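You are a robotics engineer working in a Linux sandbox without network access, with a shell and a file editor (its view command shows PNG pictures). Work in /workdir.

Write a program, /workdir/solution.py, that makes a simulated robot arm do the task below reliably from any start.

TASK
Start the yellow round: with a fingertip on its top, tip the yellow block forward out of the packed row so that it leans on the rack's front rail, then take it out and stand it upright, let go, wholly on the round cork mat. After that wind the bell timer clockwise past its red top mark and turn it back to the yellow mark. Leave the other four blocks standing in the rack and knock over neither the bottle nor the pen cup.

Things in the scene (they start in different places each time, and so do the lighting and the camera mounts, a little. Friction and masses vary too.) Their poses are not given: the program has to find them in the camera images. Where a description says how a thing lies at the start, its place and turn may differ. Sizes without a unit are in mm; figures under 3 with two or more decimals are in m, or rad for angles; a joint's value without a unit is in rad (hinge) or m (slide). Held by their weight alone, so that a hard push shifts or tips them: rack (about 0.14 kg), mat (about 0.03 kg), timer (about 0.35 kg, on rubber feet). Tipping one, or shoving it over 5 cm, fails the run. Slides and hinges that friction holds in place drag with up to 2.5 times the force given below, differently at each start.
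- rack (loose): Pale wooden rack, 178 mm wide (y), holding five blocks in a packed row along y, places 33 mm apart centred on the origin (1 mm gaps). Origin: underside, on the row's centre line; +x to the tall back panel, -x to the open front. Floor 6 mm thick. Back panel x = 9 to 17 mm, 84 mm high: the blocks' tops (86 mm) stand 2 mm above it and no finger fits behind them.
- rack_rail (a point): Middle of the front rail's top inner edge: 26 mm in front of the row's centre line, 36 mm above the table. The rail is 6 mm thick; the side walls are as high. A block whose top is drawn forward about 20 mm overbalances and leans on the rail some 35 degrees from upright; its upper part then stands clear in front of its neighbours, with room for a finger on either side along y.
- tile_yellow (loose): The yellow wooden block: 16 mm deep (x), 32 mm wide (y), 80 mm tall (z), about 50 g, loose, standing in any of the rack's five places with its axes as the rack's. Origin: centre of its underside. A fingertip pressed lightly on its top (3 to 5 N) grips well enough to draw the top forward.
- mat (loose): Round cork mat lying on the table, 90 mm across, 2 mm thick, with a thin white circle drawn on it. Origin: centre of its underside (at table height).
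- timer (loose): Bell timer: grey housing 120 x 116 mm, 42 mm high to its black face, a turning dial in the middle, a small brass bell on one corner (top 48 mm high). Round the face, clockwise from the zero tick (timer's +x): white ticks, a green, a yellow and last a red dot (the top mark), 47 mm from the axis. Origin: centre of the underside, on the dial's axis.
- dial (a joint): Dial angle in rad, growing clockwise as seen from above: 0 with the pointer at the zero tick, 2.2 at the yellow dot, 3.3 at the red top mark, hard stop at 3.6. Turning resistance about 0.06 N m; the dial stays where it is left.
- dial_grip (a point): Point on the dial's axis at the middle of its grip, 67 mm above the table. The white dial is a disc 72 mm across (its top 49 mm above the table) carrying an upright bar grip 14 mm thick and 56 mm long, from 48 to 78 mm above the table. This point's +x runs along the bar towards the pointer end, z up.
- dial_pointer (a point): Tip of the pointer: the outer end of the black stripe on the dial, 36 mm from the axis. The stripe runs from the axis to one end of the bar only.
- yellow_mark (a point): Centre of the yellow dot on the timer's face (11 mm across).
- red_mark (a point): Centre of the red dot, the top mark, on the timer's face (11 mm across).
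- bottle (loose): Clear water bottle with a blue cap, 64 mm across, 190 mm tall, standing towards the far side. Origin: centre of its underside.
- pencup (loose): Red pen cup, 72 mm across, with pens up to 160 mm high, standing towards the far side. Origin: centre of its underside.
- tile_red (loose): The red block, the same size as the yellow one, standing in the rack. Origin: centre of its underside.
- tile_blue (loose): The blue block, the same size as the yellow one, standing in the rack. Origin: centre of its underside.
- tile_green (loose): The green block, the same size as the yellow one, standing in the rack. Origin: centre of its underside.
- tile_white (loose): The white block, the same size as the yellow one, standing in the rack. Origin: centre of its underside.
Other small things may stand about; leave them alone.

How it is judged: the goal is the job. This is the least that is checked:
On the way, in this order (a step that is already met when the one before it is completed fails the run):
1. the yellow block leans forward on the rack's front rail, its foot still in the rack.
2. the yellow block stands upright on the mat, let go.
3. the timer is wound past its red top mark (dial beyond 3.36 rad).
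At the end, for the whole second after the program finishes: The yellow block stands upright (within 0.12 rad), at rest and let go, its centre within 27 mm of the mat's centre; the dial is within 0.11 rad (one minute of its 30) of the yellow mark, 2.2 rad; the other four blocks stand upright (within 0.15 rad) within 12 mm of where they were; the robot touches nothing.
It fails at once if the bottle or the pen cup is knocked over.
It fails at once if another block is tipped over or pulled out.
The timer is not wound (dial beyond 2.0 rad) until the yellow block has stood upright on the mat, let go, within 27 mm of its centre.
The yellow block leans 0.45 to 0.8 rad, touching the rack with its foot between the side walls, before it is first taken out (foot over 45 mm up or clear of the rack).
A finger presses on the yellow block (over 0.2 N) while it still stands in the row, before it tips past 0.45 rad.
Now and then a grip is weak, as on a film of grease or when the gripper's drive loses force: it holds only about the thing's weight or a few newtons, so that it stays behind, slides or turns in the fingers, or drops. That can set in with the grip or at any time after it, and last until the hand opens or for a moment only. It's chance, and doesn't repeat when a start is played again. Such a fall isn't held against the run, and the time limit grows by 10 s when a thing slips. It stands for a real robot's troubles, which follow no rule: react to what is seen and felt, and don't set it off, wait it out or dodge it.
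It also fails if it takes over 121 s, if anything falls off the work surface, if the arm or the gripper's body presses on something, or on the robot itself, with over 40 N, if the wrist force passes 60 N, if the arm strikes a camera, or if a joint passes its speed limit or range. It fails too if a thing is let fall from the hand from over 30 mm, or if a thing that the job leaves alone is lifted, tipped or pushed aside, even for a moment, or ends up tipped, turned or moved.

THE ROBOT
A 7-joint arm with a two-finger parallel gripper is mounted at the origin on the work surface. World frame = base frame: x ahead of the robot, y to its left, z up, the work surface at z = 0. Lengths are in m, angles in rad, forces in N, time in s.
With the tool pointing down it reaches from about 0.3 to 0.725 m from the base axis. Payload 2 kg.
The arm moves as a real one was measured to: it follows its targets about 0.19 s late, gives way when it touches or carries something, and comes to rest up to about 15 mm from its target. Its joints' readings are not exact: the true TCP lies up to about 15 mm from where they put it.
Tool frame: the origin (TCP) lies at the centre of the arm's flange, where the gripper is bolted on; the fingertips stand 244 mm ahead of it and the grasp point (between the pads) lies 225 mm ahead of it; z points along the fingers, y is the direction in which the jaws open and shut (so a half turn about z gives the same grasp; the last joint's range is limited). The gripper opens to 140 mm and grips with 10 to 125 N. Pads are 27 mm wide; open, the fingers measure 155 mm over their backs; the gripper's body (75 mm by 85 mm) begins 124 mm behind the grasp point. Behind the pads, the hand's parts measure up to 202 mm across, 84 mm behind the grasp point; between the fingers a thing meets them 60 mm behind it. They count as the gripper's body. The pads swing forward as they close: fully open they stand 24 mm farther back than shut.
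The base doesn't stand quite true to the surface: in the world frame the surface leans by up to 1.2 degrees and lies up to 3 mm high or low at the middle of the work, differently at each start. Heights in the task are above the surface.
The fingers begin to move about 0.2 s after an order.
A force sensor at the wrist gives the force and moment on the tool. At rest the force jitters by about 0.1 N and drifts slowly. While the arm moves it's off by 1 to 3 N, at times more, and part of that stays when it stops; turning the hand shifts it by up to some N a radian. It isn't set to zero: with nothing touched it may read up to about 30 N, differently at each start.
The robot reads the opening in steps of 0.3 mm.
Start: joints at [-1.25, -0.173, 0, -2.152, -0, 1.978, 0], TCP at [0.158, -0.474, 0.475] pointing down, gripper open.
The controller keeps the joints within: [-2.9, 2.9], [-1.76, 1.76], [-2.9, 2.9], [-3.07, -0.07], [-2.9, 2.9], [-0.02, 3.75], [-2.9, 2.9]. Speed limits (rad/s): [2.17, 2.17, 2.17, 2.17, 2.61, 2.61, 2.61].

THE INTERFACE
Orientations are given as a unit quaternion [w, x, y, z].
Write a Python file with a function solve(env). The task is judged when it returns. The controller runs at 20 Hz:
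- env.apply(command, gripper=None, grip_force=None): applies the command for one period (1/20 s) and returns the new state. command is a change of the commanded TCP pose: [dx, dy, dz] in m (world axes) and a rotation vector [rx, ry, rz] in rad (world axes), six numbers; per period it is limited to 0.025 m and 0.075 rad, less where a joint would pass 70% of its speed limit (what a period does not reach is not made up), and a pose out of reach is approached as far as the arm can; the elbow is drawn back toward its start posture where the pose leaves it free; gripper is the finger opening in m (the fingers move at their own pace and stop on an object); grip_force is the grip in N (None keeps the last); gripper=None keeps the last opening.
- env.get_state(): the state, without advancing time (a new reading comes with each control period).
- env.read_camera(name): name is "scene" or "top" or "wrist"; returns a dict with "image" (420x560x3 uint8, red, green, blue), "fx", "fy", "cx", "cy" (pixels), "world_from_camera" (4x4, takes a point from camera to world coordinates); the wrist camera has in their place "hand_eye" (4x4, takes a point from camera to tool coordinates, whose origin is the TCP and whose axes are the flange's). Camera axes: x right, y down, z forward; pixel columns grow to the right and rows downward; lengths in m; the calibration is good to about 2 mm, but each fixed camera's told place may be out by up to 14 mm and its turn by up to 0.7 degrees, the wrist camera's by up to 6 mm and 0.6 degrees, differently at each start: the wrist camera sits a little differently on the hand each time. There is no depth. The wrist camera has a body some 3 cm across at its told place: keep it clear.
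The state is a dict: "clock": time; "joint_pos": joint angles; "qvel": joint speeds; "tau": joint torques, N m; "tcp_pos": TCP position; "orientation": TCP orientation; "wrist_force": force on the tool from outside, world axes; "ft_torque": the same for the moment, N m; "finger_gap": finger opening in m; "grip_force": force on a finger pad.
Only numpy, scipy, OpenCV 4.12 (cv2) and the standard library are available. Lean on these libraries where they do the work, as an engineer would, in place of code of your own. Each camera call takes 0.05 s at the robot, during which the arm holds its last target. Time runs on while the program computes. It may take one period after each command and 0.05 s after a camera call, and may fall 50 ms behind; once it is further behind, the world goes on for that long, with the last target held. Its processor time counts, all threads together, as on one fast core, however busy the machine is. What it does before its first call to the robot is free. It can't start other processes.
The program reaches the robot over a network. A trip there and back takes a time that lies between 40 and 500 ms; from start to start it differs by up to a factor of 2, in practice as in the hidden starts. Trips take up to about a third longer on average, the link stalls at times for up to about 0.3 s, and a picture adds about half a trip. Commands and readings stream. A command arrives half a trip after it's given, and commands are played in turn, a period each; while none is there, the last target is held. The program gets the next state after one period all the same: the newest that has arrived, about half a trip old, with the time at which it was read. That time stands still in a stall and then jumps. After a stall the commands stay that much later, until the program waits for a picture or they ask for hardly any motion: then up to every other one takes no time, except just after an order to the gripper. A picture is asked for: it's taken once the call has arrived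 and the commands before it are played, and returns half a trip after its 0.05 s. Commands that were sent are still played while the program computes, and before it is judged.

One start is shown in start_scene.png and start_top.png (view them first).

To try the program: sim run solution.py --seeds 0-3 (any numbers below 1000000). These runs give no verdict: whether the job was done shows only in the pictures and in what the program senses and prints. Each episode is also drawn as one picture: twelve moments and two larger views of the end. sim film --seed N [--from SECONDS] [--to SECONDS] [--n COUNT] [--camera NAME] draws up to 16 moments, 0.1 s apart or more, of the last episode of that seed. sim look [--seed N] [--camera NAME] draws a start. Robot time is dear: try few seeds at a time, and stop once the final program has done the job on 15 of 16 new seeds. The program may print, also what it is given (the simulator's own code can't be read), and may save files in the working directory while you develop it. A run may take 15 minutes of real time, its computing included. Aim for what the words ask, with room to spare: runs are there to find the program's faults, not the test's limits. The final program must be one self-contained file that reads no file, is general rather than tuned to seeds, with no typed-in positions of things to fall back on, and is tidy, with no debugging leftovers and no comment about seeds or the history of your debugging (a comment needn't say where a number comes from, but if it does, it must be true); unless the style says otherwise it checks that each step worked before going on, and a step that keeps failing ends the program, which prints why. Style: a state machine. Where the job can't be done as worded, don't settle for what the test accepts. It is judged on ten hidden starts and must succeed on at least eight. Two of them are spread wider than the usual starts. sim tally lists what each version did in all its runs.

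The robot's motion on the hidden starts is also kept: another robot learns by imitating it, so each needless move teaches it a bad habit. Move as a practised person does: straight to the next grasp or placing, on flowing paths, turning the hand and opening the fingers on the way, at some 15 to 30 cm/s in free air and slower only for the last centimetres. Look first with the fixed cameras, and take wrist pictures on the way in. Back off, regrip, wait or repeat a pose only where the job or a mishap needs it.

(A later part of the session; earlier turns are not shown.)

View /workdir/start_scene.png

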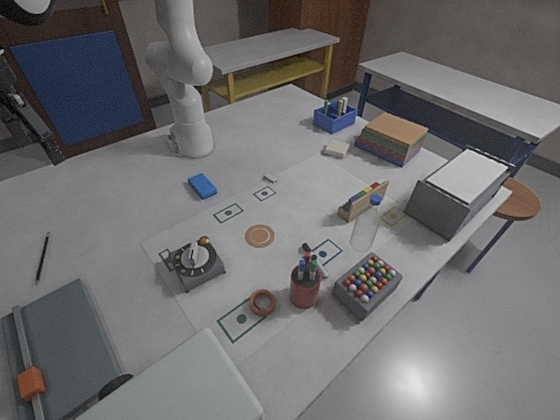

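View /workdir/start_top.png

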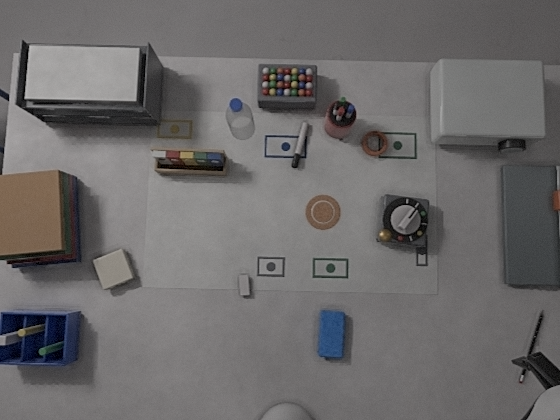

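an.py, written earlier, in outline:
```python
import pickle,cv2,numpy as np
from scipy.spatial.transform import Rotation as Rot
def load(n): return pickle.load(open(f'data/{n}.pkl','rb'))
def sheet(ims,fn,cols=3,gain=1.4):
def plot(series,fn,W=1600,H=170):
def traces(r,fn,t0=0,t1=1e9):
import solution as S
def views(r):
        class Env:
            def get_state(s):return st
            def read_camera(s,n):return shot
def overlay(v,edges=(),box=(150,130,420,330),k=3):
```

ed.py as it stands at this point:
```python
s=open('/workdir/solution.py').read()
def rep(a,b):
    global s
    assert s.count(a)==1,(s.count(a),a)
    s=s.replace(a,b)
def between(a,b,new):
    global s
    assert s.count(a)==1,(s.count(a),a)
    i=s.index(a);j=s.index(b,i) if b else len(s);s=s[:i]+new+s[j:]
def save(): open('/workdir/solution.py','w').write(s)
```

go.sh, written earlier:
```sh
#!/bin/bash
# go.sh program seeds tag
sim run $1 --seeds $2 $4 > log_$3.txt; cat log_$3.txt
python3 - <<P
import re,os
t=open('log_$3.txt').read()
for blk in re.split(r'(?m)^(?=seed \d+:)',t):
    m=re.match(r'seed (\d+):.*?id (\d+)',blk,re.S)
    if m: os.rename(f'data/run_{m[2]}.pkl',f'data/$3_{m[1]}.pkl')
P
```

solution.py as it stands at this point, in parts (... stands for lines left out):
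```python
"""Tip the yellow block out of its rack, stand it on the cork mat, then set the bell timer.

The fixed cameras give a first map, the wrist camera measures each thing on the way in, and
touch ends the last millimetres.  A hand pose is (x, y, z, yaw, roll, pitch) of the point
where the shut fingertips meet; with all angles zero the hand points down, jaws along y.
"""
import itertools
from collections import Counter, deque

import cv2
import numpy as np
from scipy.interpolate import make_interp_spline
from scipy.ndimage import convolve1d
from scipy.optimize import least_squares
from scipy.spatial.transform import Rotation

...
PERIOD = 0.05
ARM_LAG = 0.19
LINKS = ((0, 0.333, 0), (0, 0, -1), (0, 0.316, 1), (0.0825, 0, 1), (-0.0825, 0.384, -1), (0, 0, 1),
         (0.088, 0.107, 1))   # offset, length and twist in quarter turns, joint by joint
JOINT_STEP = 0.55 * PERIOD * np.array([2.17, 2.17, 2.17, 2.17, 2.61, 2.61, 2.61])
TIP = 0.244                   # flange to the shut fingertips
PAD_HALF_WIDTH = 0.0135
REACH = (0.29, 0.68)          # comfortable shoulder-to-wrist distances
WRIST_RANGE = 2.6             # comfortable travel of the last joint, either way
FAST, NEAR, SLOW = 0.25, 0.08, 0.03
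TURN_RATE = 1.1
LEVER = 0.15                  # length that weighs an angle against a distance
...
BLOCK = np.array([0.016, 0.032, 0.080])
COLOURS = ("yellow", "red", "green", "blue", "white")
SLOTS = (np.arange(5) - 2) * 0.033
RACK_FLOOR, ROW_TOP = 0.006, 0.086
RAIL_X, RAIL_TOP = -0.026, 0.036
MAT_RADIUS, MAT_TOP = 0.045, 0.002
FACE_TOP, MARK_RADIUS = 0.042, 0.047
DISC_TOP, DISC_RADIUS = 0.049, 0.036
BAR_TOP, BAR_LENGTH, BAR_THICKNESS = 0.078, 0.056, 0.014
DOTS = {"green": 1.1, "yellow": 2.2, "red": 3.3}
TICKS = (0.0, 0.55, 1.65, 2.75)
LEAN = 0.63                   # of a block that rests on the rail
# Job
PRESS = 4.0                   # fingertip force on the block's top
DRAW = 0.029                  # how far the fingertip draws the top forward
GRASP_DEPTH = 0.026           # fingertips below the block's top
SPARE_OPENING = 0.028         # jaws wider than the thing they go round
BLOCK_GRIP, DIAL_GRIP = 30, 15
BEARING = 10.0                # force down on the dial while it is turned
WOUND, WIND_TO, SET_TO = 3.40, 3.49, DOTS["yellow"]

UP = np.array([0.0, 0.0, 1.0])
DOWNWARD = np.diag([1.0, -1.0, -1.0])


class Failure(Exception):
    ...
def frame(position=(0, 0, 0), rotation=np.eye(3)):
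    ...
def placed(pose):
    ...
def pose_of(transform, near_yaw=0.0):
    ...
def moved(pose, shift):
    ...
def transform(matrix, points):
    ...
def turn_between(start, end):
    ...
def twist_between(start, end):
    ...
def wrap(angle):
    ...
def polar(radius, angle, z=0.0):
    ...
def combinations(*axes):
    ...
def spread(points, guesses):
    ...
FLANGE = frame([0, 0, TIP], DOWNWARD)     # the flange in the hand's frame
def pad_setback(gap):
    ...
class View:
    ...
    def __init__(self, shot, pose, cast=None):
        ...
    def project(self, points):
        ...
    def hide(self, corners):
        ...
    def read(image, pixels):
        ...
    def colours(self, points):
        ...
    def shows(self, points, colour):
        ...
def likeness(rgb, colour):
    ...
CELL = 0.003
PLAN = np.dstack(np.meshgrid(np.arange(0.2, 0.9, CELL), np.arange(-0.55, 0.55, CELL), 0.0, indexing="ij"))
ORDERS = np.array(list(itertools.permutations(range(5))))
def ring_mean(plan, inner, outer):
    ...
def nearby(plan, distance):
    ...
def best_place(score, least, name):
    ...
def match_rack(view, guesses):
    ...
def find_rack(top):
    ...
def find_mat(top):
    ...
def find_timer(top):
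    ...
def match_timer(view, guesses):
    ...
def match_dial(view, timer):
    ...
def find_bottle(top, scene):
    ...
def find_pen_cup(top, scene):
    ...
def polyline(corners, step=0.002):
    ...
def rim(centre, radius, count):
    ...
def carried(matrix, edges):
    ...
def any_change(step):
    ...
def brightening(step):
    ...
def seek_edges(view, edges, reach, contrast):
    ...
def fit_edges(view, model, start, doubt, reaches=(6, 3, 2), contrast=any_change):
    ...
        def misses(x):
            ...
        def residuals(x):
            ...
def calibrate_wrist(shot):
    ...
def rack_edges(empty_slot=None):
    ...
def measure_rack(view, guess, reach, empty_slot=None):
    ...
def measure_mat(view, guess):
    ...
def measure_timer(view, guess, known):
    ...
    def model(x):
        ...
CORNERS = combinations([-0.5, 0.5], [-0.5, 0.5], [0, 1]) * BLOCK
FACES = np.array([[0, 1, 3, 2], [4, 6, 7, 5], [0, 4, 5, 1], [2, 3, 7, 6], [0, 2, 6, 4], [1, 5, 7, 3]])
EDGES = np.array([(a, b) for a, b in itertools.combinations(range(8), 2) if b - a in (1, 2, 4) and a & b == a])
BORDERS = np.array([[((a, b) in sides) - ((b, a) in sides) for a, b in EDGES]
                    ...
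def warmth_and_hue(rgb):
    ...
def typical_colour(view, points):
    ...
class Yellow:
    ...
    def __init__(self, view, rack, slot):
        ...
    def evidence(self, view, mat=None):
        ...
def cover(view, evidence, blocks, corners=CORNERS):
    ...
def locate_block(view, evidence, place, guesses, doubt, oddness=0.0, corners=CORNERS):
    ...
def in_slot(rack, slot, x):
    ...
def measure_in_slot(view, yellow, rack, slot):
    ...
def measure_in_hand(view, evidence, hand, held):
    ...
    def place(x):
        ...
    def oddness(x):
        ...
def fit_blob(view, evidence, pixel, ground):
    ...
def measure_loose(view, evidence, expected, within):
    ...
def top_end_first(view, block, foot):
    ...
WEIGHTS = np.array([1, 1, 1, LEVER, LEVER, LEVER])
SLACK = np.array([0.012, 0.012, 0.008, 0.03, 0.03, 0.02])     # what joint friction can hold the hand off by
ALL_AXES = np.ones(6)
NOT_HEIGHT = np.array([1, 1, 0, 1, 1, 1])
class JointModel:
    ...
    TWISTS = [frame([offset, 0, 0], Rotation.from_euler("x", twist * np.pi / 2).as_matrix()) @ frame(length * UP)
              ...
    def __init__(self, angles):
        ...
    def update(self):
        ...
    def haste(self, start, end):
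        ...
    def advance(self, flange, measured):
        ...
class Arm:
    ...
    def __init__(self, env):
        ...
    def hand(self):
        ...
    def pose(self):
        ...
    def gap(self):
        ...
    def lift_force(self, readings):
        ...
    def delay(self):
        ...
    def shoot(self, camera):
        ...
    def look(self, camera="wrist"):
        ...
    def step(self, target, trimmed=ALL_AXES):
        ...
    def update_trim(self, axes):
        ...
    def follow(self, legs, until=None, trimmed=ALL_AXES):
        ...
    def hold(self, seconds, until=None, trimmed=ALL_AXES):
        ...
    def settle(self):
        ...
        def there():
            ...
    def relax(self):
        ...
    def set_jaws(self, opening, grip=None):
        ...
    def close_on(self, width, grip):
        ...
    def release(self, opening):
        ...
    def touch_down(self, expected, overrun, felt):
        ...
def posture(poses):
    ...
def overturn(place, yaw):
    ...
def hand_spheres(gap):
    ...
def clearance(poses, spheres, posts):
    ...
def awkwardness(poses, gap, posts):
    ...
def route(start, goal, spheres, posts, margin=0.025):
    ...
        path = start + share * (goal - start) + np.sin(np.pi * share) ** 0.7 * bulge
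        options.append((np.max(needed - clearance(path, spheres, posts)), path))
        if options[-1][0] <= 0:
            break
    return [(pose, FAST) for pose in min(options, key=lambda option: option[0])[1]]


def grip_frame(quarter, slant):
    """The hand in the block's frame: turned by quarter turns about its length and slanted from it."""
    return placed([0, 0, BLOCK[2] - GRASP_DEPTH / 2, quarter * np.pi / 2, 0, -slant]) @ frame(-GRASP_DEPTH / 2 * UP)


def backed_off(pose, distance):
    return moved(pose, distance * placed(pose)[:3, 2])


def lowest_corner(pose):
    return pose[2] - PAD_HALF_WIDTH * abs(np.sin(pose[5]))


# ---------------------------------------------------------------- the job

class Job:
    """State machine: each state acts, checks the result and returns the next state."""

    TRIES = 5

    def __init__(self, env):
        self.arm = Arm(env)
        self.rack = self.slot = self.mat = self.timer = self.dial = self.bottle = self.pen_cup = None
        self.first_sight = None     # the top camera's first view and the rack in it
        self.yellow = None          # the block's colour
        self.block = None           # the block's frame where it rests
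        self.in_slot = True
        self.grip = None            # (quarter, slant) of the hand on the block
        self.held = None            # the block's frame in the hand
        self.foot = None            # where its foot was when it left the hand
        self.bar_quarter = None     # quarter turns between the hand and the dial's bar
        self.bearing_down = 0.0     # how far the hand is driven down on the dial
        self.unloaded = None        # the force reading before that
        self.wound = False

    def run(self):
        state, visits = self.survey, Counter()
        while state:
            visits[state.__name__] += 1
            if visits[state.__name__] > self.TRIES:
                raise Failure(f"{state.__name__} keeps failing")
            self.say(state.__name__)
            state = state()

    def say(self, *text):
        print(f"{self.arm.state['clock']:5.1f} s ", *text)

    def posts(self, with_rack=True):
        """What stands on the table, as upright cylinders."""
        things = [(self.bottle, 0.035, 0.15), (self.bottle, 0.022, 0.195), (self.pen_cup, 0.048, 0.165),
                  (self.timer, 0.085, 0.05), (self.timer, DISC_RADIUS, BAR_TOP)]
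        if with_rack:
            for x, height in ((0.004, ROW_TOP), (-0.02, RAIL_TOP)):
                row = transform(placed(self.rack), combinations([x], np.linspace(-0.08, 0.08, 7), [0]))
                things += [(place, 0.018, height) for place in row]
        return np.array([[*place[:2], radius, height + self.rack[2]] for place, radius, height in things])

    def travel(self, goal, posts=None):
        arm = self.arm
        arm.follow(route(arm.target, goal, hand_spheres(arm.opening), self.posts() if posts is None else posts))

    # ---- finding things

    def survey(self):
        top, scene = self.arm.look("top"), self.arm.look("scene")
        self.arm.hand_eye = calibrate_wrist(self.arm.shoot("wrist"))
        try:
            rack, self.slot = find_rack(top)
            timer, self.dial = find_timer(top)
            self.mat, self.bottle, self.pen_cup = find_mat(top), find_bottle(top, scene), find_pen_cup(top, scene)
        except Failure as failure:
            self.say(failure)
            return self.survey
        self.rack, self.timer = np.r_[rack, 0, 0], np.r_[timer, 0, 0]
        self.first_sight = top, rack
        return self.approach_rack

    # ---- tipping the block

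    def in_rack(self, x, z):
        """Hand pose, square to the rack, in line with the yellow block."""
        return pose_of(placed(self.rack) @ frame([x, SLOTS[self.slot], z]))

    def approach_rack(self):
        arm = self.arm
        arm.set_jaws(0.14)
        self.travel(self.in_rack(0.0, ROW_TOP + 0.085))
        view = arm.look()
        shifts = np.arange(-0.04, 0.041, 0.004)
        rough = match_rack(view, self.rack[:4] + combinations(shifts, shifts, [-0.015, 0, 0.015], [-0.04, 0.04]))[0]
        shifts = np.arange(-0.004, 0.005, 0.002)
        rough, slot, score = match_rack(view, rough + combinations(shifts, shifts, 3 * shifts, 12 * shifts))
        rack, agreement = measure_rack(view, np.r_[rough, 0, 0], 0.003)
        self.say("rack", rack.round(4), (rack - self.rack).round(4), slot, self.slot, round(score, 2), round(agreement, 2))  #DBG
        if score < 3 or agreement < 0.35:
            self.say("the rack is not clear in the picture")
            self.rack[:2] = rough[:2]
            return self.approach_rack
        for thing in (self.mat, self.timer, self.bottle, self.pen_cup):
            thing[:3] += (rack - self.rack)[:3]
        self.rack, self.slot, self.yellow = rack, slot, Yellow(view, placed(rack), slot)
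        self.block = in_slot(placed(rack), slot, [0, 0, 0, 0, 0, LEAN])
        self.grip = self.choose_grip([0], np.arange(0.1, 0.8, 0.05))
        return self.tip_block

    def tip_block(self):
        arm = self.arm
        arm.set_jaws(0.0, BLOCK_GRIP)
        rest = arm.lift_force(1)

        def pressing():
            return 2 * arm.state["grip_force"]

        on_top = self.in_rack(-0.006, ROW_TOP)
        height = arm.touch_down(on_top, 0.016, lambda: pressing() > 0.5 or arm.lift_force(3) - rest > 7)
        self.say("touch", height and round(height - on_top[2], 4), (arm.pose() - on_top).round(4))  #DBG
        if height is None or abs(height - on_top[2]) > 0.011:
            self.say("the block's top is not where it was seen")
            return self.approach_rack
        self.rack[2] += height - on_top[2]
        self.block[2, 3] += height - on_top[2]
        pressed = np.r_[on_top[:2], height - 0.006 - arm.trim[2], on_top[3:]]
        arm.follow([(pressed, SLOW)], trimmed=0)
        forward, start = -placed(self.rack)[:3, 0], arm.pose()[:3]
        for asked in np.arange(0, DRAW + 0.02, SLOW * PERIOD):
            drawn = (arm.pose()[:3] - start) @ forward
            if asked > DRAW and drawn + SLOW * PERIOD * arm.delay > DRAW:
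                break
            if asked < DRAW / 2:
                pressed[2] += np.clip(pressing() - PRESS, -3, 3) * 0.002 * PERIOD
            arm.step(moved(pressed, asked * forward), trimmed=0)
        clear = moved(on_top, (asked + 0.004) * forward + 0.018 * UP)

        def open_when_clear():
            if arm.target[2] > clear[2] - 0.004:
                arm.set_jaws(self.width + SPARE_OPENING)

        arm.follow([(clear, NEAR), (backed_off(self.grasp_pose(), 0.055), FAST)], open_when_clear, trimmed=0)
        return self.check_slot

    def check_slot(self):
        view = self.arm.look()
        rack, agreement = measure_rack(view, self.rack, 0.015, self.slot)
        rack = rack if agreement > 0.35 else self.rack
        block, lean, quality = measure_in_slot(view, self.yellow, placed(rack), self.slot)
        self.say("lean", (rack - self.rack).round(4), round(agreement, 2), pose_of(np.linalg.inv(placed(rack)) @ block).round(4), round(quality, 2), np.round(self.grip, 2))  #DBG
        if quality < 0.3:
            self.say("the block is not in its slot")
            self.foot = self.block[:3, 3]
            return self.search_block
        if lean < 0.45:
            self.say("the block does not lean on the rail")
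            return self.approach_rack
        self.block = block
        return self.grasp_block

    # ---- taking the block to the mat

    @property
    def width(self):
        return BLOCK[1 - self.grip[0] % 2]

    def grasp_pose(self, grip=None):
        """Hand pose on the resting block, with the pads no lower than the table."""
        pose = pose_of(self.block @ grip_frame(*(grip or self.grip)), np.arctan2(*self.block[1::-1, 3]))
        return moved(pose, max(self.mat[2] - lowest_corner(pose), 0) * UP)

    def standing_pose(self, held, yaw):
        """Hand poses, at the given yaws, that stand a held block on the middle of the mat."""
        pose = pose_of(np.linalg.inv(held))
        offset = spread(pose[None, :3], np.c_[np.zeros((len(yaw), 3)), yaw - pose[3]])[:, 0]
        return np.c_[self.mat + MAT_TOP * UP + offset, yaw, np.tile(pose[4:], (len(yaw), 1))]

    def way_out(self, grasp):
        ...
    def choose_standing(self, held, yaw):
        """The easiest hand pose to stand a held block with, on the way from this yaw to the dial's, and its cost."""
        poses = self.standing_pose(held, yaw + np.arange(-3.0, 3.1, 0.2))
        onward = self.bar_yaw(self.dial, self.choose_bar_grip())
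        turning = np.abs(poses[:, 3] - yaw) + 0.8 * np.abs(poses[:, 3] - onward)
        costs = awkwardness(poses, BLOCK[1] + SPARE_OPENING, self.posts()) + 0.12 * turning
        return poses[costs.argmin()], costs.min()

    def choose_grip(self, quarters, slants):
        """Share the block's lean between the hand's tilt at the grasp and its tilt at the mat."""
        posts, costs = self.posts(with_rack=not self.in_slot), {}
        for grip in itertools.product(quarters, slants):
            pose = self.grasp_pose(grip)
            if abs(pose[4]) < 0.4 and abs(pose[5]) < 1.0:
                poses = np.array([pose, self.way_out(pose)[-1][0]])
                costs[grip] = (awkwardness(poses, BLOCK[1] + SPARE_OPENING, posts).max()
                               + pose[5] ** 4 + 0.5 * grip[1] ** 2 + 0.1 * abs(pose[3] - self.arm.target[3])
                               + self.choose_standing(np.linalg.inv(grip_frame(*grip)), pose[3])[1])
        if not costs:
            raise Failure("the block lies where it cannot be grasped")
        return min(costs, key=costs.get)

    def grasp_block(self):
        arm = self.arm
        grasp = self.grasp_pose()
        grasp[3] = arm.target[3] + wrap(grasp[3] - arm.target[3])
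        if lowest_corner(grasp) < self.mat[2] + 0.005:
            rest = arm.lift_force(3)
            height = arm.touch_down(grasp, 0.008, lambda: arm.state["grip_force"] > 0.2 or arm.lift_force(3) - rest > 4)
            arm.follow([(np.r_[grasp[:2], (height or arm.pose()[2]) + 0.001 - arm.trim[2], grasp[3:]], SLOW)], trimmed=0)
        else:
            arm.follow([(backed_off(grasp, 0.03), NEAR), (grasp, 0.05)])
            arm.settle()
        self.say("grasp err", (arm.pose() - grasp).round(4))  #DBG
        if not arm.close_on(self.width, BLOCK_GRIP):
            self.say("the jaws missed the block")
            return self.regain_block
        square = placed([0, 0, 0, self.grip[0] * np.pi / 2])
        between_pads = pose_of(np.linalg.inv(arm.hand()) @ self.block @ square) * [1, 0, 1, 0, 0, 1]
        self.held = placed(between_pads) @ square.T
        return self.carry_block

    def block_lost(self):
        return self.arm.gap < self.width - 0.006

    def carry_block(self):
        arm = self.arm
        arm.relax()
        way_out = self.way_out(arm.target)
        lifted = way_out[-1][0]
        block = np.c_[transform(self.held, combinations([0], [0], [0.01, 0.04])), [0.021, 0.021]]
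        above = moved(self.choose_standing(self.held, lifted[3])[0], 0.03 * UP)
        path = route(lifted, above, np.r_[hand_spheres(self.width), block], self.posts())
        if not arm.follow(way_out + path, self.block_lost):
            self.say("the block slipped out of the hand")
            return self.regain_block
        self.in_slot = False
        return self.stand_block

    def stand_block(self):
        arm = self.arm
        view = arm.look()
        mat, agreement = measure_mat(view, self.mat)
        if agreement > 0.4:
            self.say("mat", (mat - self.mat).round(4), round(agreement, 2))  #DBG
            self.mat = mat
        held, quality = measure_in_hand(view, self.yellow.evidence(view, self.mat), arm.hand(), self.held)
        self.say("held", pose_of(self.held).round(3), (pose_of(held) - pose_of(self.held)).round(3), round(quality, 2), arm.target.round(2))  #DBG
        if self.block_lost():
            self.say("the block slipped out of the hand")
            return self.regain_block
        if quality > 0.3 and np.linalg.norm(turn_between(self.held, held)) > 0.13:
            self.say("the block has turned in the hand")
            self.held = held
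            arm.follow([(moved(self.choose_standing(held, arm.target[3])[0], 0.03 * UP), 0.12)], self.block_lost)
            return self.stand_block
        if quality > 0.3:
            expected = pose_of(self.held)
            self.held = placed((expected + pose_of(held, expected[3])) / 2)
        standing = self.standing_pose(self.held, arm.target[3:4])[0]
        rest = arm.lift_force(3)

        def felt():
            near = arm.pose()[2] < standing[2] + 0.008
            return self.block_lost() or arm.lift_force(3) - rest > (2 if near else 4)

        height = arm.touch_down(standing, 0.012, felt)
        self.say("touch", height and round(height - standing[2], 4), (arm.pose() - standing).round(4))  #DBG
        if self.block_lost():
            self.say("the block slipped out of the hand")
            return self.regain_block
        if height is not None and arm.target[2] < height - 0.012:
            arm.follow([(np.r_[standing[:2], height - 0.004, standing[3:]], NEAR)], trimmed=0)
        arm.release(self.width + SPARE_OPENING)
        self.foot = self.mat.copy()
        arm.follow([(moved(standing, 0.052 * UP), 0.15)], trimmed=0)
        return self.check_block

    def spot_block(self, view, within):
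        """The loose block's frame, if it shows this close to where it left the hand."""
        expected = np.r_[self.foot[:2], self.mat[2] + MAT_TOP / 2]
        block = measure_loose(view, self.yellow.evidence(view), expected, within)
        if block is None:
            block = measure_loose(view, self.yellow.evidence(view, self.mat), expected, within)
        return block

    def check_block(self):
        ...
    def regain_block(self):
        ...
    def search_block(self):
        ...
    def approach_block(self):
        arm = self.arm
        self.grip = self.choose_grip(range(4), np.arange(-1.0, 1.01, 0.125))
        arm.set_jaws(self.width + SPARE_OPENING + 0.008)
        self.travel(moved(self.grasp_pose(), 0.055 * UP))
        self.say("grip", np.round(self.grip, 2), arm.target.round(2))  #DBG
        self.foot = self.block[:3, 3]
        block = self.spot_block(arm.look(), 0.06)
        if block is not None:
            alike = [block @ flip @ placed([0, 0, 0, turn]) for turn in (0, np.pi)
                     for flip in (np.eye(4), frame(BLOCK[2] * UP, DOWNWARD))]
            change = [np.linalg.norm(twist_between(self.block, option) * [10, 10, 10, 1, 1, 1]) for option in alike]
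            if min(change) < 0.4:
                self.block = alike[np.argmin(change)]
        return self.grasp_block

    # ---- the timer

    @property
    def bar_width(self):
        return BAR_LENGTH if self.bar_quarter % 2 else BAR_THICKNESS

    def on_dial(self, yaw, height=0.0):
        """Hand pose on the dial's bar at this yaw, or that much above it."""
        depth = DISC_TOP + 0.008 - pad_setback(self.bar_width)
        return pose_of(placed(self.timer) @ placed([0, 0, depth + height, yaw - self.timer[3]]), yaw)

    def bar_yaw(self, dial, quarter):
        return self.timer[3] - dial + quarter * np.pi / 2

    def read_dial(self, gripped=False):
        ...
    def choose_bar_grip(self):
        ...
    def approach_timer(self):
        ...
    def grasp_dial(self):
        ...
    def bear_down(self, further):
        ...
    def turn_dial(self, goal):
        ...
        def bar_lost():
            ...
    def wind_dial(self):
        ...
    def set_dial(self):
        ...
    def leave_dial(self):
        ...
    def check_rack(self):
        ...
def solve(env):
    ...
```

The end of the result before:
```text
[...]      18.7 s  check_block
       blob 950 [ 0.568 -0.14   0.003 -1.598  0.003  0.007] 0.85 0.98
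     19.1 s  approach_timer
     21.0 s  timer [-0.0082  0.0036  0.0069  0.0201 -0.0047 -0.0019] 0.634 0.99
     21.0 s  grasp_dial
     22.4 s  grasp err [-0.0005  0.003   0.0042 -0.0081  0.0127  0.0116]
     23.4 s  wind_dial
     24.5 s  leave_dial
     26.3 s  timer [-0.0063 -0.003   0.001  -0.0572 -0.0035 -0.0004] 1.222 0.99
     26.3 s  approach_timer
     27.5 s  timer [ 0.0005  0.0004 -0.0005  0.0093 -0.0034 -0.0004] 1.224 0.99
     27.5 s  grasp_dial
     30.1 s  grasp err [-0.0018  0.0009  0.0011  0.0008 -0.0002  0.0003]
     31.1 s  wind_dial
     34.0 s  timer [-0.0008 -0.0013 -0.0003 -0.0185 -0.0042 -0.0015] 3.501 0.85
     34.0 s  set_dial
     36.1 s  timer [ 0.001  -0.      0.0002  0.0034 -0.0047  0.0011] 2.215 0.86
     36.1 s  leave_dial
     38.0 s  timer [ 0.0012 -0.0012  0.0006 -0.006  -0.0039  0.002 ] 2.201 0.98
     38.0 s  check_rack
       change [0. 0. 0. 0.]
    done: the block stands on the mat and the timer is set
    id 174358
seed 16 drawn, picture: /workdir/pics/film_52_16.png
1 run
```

```bash
cd /workdir; python3 - <<'E'
from an import *
ims=[]
for n,ks in(('g2_14',(5,6,7,8)),('g3_15',(4,5,6,7))):
    V=views(load(n));ims+=[overlay(V[k],[],(190,150,390,320),2) for k in ks]
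sheet(ims,'m0.png',4,1.3)
traces(load('g2_14'),'m1.png',12,26)
E
sim film --seed 14 --from 14.2 --to 23.2 --n 16 --camera wrist
```

View /workdir/m0.png

View /workdir/m1.png

```text
picture: /workdir/pics/part_3_14.png
```

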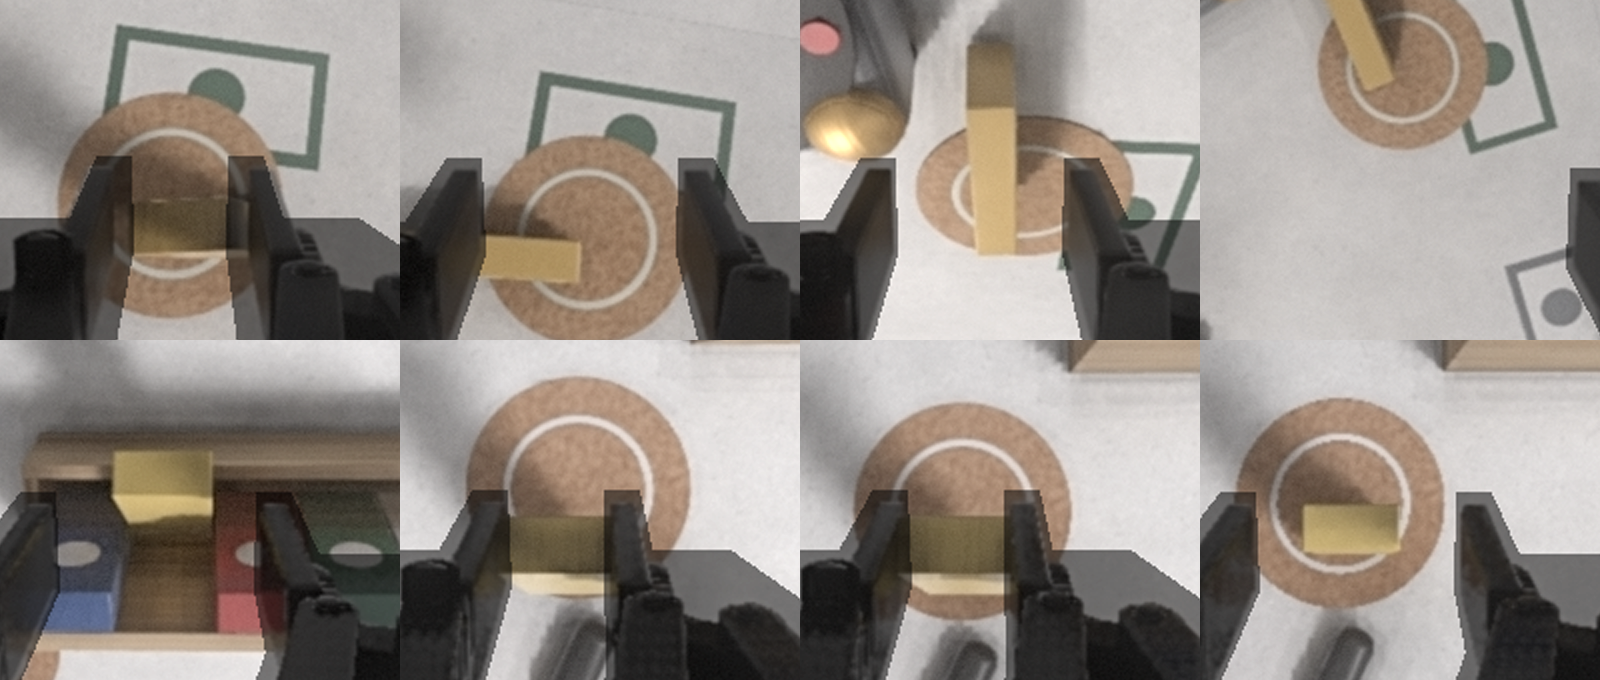

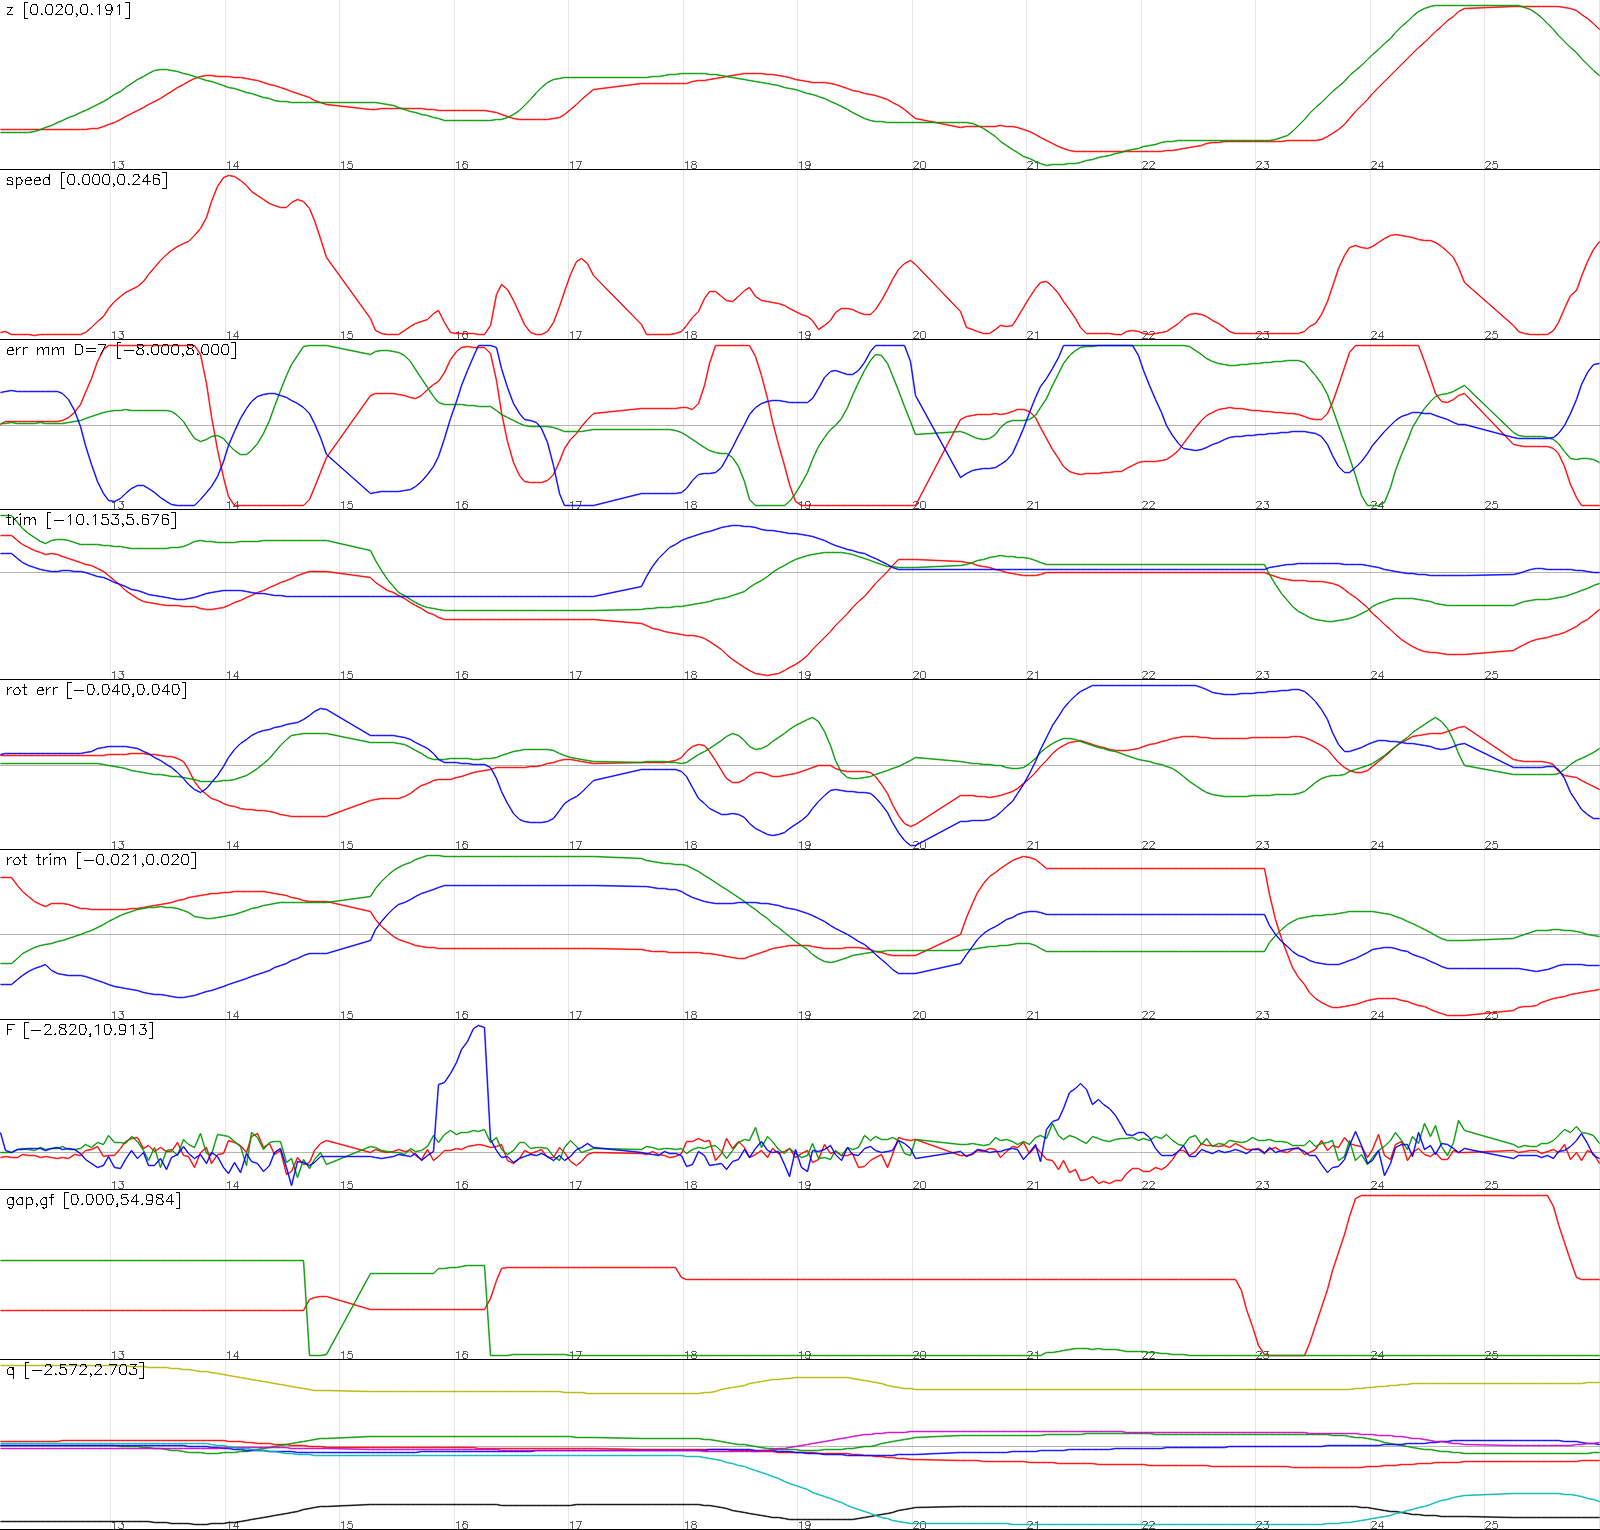

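```bash
cd /workdir; python3 - <<'E'
from ed import *
between("def grip_frame","def backed_off",'''class Grip(NamedTuple):
    """How the hand holds the block."""

    quarter: int                                  # quarter turns about the block's length
    slant: float                                  # angle between the hand and that length
    along: float = BLOCK[2] - GRASP_DEPTH / 2     # from the block's foot to the pinch

    @property
    def width(self):
        return BLOCK[1 - self.quarter % 2]

    @property
    def hand(self):
        """The hand in the block's frame."""
        return placed([0, 0, self.along, self.quarter * np.pi / 2, 0, -self.slant]) @ frame(-GRASP_DEPTH / 2 * UP)


SLOT_GRIPS = [Grip(0, slant) for slant in np.arange(0.1, 0.8, 0.05)]
RAISING_GRIPS = [Grip(quarter, slant) for quarter in range(4) for slant in np.arange(-1.0, 1.01, 0.125)]
SHIFTING_GRIPS = [Grip(quarter, side * np.pi / 2, along)
                  for quarter in range(4) for side in (1, -1) for along in (0.015, 0.04, 0.065)]


''')
rep("from collections import Counter, deque\n","from collections import Counter, deque\nfrom typing import NamedTuple\n")
rep("# (quarter, slant) of the hand on the block","# how the hand takes it")
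rep("self.grip = self.choose_grip([0], np.arange(0.1, 0.8, 0.05))","self.grip = self.choose_grip(SLOT_GRIPS, self.block)[0]")
rep('''(self.timer, 0.085, 0.05), (self.timer, DISC_RADIUS, BAR_TOP)]
''','''(self.timer, 0.062, DISC_TOP), (self.timer, DISC_RADIUS, BAR_TOP)]
        corners = transform(placed(self.timer), combinations([-0.04, 0.04], [-0.04, 0.04], [0]))
        things += [(place, 0.028, DISC_TOP) for place in corners]
''')
between('''    @property
    def width(self):
        return BLOCK[1 - self.grip[0] % 2]''','''    def standing_pose''','''    def grasp_pose(self, grip=None, block=None):
        """Hand pose on the resting block, with the pads no lower than the table."""
        block = self.block if block is None else block
        pose = pose_of(block @ (grip or self.grip).hand, np.arctan2(block[1, 3], block[0, 3]))
        return moved(pose, max(self.mat[2] - lowest_corner(pose), 0) * UP)

''')
between("    def choose_grip","    def block_lost",'''    def choose_grip(self, grips, block):
        """The easiest grip and its cost: it shares the block's lean between the grasp and the mat."""
        posts, costs = self.posts(with_rack=not self.in_slot), {grips[0]: np.inf}
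        for grip in grips:
            pose = self.grasp_pose(grip, block)
            if abs(pose[4]) < 0.4 and abs(pose[5]) < 1.0:
                poses = np.array([pose, self.way_out(pose)[-1][0]])
                costs[grip] = (awkwardness(poses, grip.width + SPARE_OPENING, posts).max() + pose[5] ** 4
                               + 0.1 * abs(pose[3] - self.arm.target[3]))
                if grip not in SHIFTING_GRIPS:
                    costs[grip] += 0.5 * grip.slant ** 2 + self.choose_standing(np.linalg.inv(grip.hand), pose[3])[1]
        return min(costs.items(), key=lambda item: item[1])

    def grasp_block(self):
        arm = self.arm
        grasp = self.grasp_pose()
        grasp[3] = arm.target[3] + wrap(grasp[3] - arm.target[3])
        if lowest_corner(grasp) < self.mat[2] + 0.005:
            rest, pad = arm.lift_force(1), arm.state["grip_force"]
            height = arm.touch_down(grasp, 0.008,
                                    lambda: arm.state["grip_force"] > pad + 0.4 or arm.lift_force(3) - rest > 4)
            if height is not None and arm.target[2] > grasp[2] + 0.004:
                self.say("the fingers met something on the way down")
                self.cramped = True
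                return self.regain_block
            arm.relax()
            arm.hold(0.15, trimmed=0)
        else:
            arm.follow([(backed_off(grasp, 0.03), NEAR), (grasp, 0.05)])
            arm.settle()
        self.say("grasp err", (arm.pose() - grasp).round(4))  #DBG
        if not arm.close_on(self.grip.width, BLOCK_GRIP):
            self.say("the jaws missed the block")
            return self.regain_block
        square = placed([0, 0, 0, self.grip.quarter * np.pi / 2])
        block = np.linalg.inv(arm.hand()) @ self.block @ square
        lean = np.arctan2(-block[0, 2], block[2, 2])
        self.held = placed([block[0, 3], 0, block[2, 3], 0, 0, lean]) @ square.T
        return self.shift_block if self.grip in SHIFTING_GRIPS else self.carry_block

''')
between("    def carry_block","    def stand_block",'''    def carry_to(self, goal):
        """Lift the block and take it to 3 cm above the goal; False if it is lost on the way."""
        arm = self.arm
        arm.relax()
        way_out = self.way_out(arm.target)
        block = np.c_[transform(self.held, combinations([0], [0], [0.01, 0.04, 0.07])), [0.021] * 3]
        spheres = np.r_[hand_spheres(self.grip.width), block]
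        path = route(way_out[-1][0], moved(goal, 0.03 * UP), spheres, self.posts())
        return arm.follow(way_out + path, self.block_lost)

    def set_down(self, goal):
        """Lower the block until the mat bears it, let go and lift the hand; False if it is lost before."""
        arm = self.arm
        rest = arm.lift_force(1)

        def felt():
            near = arm.pose()[2] < goal[2] + 0.008
            return self.block_lost() or arm.lift_force(3) - rest > (2 if near else 4)

        height = arm.touch_down(goal, 0.012, felt)
        self.say("touch", height and round(height - goal[2], 4), (arm.pose() - goal).round(4))  #DBG
        if self.block_lost():
            return False
        if height is not None and arm.target[2] < height - 0.012:
            arm.follow([(np.r_[goal[:2], height - 0.004, goal[3:]], NEAR)], trimmed=0)
        arm.relax()
        arm.hold(0.15, trimmed=0)
        arm.release(self.grip.width + SPARE_OPENING)
        self.foot = (arm.hand() @ self.held)[:3, 3]
        arm.follow([(moved(goal, 0.052 * UP), 0.15)], trimmed=0)
        return True

    def carry_block(self):
        if not self.carry_to(self.choose_standing(self.held, self.arm.target[3])[0]):
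            return self.regain_block
        self.in_slot = False
        return self.stand_block

''')
rep('''        if self.block_lost():
            self.say("the block slipped out of the hand")
            return self.regain_block
        if quality > 0.3 and''','''        if self.block_lost():
            return self.regain_block
        if quality > 0.3 and''')
between("        standing = self.standing_pose(self.held, arm.target[3:4])[0]","    def spot_block",'''        stood = self.set_down(self.standing_pose(self.held, arm.target[3:4])[0])
        return self.check_block if stood else self.regain_block

''')
rep('''        arm = self.arm
        hand, grasp = arm.hand(), self.grasp_pose()
''','''        arm = self.arm
        self.say("the block is not in the hand")
        hand, grasp = arm.hand(), self.grasp_pose()
''')
rep('''        self.grip = self.choose_grip(range(4), np.arange(-1.0, 1.01, 0.125))
        arm.set_jaws(self.width + SPARE_OPENING + 0.008)
''','''        self.grip, cost = self.choose_grip(RAISING_GRIPS, self.block)
        if self.cramped or cost > AWKWARD:
            shifting, other = self.choose_grip(SHIFTING_GRIPS, self.block)
            if other < (np.inf if self.cramped else cost - 1):
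                self.grip, cost = shifting, other
        self.say("cost", round(cost, 2))  #DBG
        if cost > 2 * AWKWARD:
            raise Failure("the block lies where the hand cannot safely get at it")
        self.cramped = False
        arm.set_jaws(self.grip.width + SPARE_OPENING)
''')
rep('''        return self.grasp_block

    # ---- the timer''','''        return self.grasp_block

    def shift_block(self):
        """Lay a block that could not be raised where it lay on the mat, turned the handiest way."""
        arm = self.arm
        yaws = arm.target[3] + np.arange(-2.8, 2.9, 0.7)
        middle = transform(self.held, BLOCK[2] / 2 * UP)
        shifts = spread(middle[None], np.c_[np.zeros((len(yaws), 3)), yaws])[:, 0, :2]
        poses = np.c_[self.mat[:2] - shifts, np.tile([arm.pose()[2], 0, 0, 0], (len(yaws), 1))]
        poses[:, 3] = yaws
        costs = awkwardness(poses, self.grip.width + SPARE_OPENING, self.posts())
        costs += [self.choose_grip(RAISING_GRIPS[::2], placed(pose) @ self.held)[1] for pose in poses]
        goal = poses[costs.argmin()]
        if not (self.carry_to(goal) and self.set_down(goal)):
            return self.regain_block
        return self.search_block

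    # ---- the timer''')
s_=open('solution.py').read()
import ed
ed.s=ed.s.replace("self.width","self.grip.width").replace("self.grip.grip","self.grip")
rep("        self.held = None ","        self.cramped = False        # the fingers could not get down beside it\n        self.held = None ")
rep("WOUND, WIND_TO,","AWKWARD = 3.0                 # cost above which a way to grasp is better avoided\nWOUND, WIND_TO,")
save()
E
grep -n "grip.width" solution.py | head -30
python3 - <<'E'
from an import *
V=views(load('g3_15'));Y=S.Yellow(V[3],S.placed([0.5292,0.1796,0.0026,-0.1923,-0.0011,0.0142]),1);print(vars(Y))
w,h=S.warmth_and_hue(V[5].rgb);e=Y.evidence(V[5],np.array([.576,.036,.001]));print(np.c_[np.arange(262,284),w[262:284,270],h[262:284,270],e[262:284,270]].T.round(2))
E
echo drop carry_block 45 52 0.04 > kind.txt; ./go.sh fault.py 14 g2
```

```text
1015:                arm.set_jaws(self.grip.width + SPARE_OPENING)
1072:                costs[grip] = (awkwardness(poses, grip.width + SPARE_OPENING, posts).max() + pose[5] ** 4
1096:        if not arm.close_on(self.grip.width, BLOCK_GRIP):
1106:        return self.arm.gap < self.grip.width - 0.006
1114:        spheres = np.r_[hand_spheres(self.grip.width), block]
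1135:        arm.release(self.grip.width + SPARE_OPENING)
1198:        arm.set_jaws(self.grip.width + SPARE_OPENING)
1231:        arm.set_jaws(self.grip.width + SPARE_OPENING)
1252:        costs = awkwardness(poses, self.grip.width + SPARE_OPENING, self.posts())
{'warmth': np.float32(0.37971964), 'hue': np.float32(0.73708636), 'wood_hue': np.float32(0.5073019)}
[[262.   263.   264.   265.   266.   267.   268.   269.   270.   271.   272.   273.   274.   275.   276.   277.   278.   279.   280.   281.   282.   283.  ]
 [  0.32   0.34   0.35   0.42   0.28   0.2    0.2    0.22   0.23   0.22   0.22   0.21   0.21   0.2    0.19   0.21   0.15   0.08   0.04   0.02   0.01   0.01]
 [  0.68   0.68   0.7    0.7    0.7    0.72   0.69   0.72   0.7    0.7    0.7    0.72   0.69   0.69   0.66   0.59   0.6    0.58   0.49   0.6    0.3    0.3 ]
 [  1.     1.     1.     1.     1.     0.82   0.72   0.86   0.95   0.95   0.91   0.85   0.77   0.63   0.55   0.48  -0.08  -0.85  -1.    -1.    -1.    -1.  ]]
seed 14: ran (61.58 s, 0.98 s of it while the program computed)
  peaks (forces smoothed over 0.04 s; joint_speed as a share of its limit): {'wrist_N': 16.02, 'joint_speed': 0.58}
  printed:
      0.0 s  survey
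      0.8 s  approach_rack
      4.8 s  rack [ 0.5684  0.1943 -0.0035  0.1374 -0.0023  0.0015] [ 0.0196 -0.0204 -0.0035  0.0074 -0.0023  0.0015] 0 0 4.69 0.77
      4.8 s  tip_block
      6.6 s  touch 0.0048 [ 0.0013  0.0007  0.0048 -0.0044 -0.0032 -0.0083]
      9.2 s  check_slot
      9.7 s  lean [-0.0068  0.0021  0.0016  0.0237 -0.0002  0.0117] 0.77 [-0.0004 -0.0649  0.0106 -0.0105 -0.0022  0.616 ] 0.86 [0.   0.45 0.07]
      9.7 s  grasp_block
     11.6 s  grasp err [-0.0038 -0.001   0.003   0.0058  0.0007  0.0024]
     12.2 s  carry_block
     14.8 s  stand_block
     15.3 s  mat [-0.0088 -0.0004  0.0045] 0.92
     15.3 s  held [ 0.028  0.    -0.051  0.     0.     0.445] [ 0.005 -0.    -0.001  0.    -0.    -0.014] 0.66 [ 0.46 -0.12  0.09  0.15  0.   -0.45]
     16.0 s  touch 0.0161 [ 0.008   0.0021  0.0161 -0.008   0.0035 -0.0069]
     17.3 s  check_block
       blob 912 [ 0.471 -0.197  0.014  2.678 -1.568 -2.431] 0.54 0.95
     17.8 s  the block does not stand on the middle of the mat
     17.8 s  approach_block
     17.8 s  cost 0.15
     19.6 s  grip [ 3.   -1.57  0.02] [ 0.45 -0.13  0.06 -1.32 -0.    0.  ]
       blob 1546 [ 0.469 -0.195  0.02  -2.509 -1.569  2.743] 0.88 0.97
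     20.1 s  grasp_block
     22.2 s  grasp err [-0.0014 -0.0002  0.0048  0.0013  0.0006  0.0028]
     22.9 s  shift_block
     26.9 s  touch 0.0056 [-0.0033 -0.0007  0.0056 -0.0074 -0.0038 -0.0103]
     28.2 s  search_block
     29.3 s  check_block
       blob 1458 [ 0.48  -0.106  0.017 -2.242 -1.569 -1.711] 0.77 0.98
     29.7 s  the block does not stand on the middle of the mat
     29.7 s  approach_block
     29.7 s  cost 0.62
     31.2 s  grip [ 3.   -1.    0.07] [ 0.47 -0.12  0.06  0.76 -0.   -0.57]
       blob 1754 [ 0.483 -0.105  0.015 -1.295 -1.568 -2.652] 0.93 0.95
     31.6 s  grasp_block
     34.0 s  grasp err [ 0.0027 -0.0035  0.0013  0.0085 -0.0101 -0.01  ]
     34.5 s  carry_block
     37.2 s  stand_block
     37.6 s  mat [-0.0115  0.0054 -0.0056] 0.89
     37.6 s  held [-0.05   0.    -0.028  1.571  0.984  0.   ] [-0.003  0.     0.002  0.     0.04   0.   ] 0.61 [ 0.46 -0.12  0.09  0.77  0.    0.98]
     39.1 s  touch 0.0018 [0.0005 0.0009 0.0018 0.0031 0.0026 0.0038]
     40.5 s  check_block
       blob 1074 [ 0.443 -0.115  0.015 -0.822 -1.2    0.005] 0.47 0.94
     40.9 s  the block does not stand on the middle of the mat
     40.9 s  approach_block
     40.9 s  cost 0.32
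     43.3 s  grip [ 1.   -0.62  0.07] [ 0.48 -0.08  0.08  0.75 -0.   -0.57]
       blob 1264 [ 0.408 -0.167  0.01  -1.985 -1.569  1.126] 0.57 0.97
     43.7 s  grasp_block
     45.8 s  grasp err [ 0.0037  0.0016  0.0013 -0.0116 -0.0058 -0.0076]
     46.4 s  the jaws missed the block
     46.4 s  regain_block
     46.4 s  the block is not in the hand
     46.4 s  search_block
     48.0 s  check_block
       blob 766 [ 0.456 -0.12  -0.004 -0.801 -0.001  0.019] 0.43 1.0
     48.4 s  approach_timer
     50.1 s  timer [-0.0114 -0.0029  0.0082  0.0027 -0.0042 -0.0008] 0.722 0.96
     50.1 s  grasp_dial
     51.5 s  grasp err [ 0.0013  0.0038  0.0047 -0.009   0.0131  0.0122]
     52.5 s  wind_dial
     55.9 s  timer [-0.0006 -0.0029  0.     -0.0156 -0.0042 -0.0016] 3.504 0.81
     55.9 s  set_dial
     58.1 s  timer [ 0.0007 -0.0021  0.0004  0.0091 -0.0062  0.0022] 2.226 0.84
     58.1 s  leave_dial
     59.9 s  timer [ 0.0005 -0.0039  0.001   0.0021 -0.0054  0.0022] 2.217 0.98
     59.9 s  check_rack
       change [0.01 0.01 0.   0.01]
    done: the block stands on the mat and the timer is set
    id 90077
seed 14 drawn, picture: /workdir/pics/film_53_14.png
1 run
```

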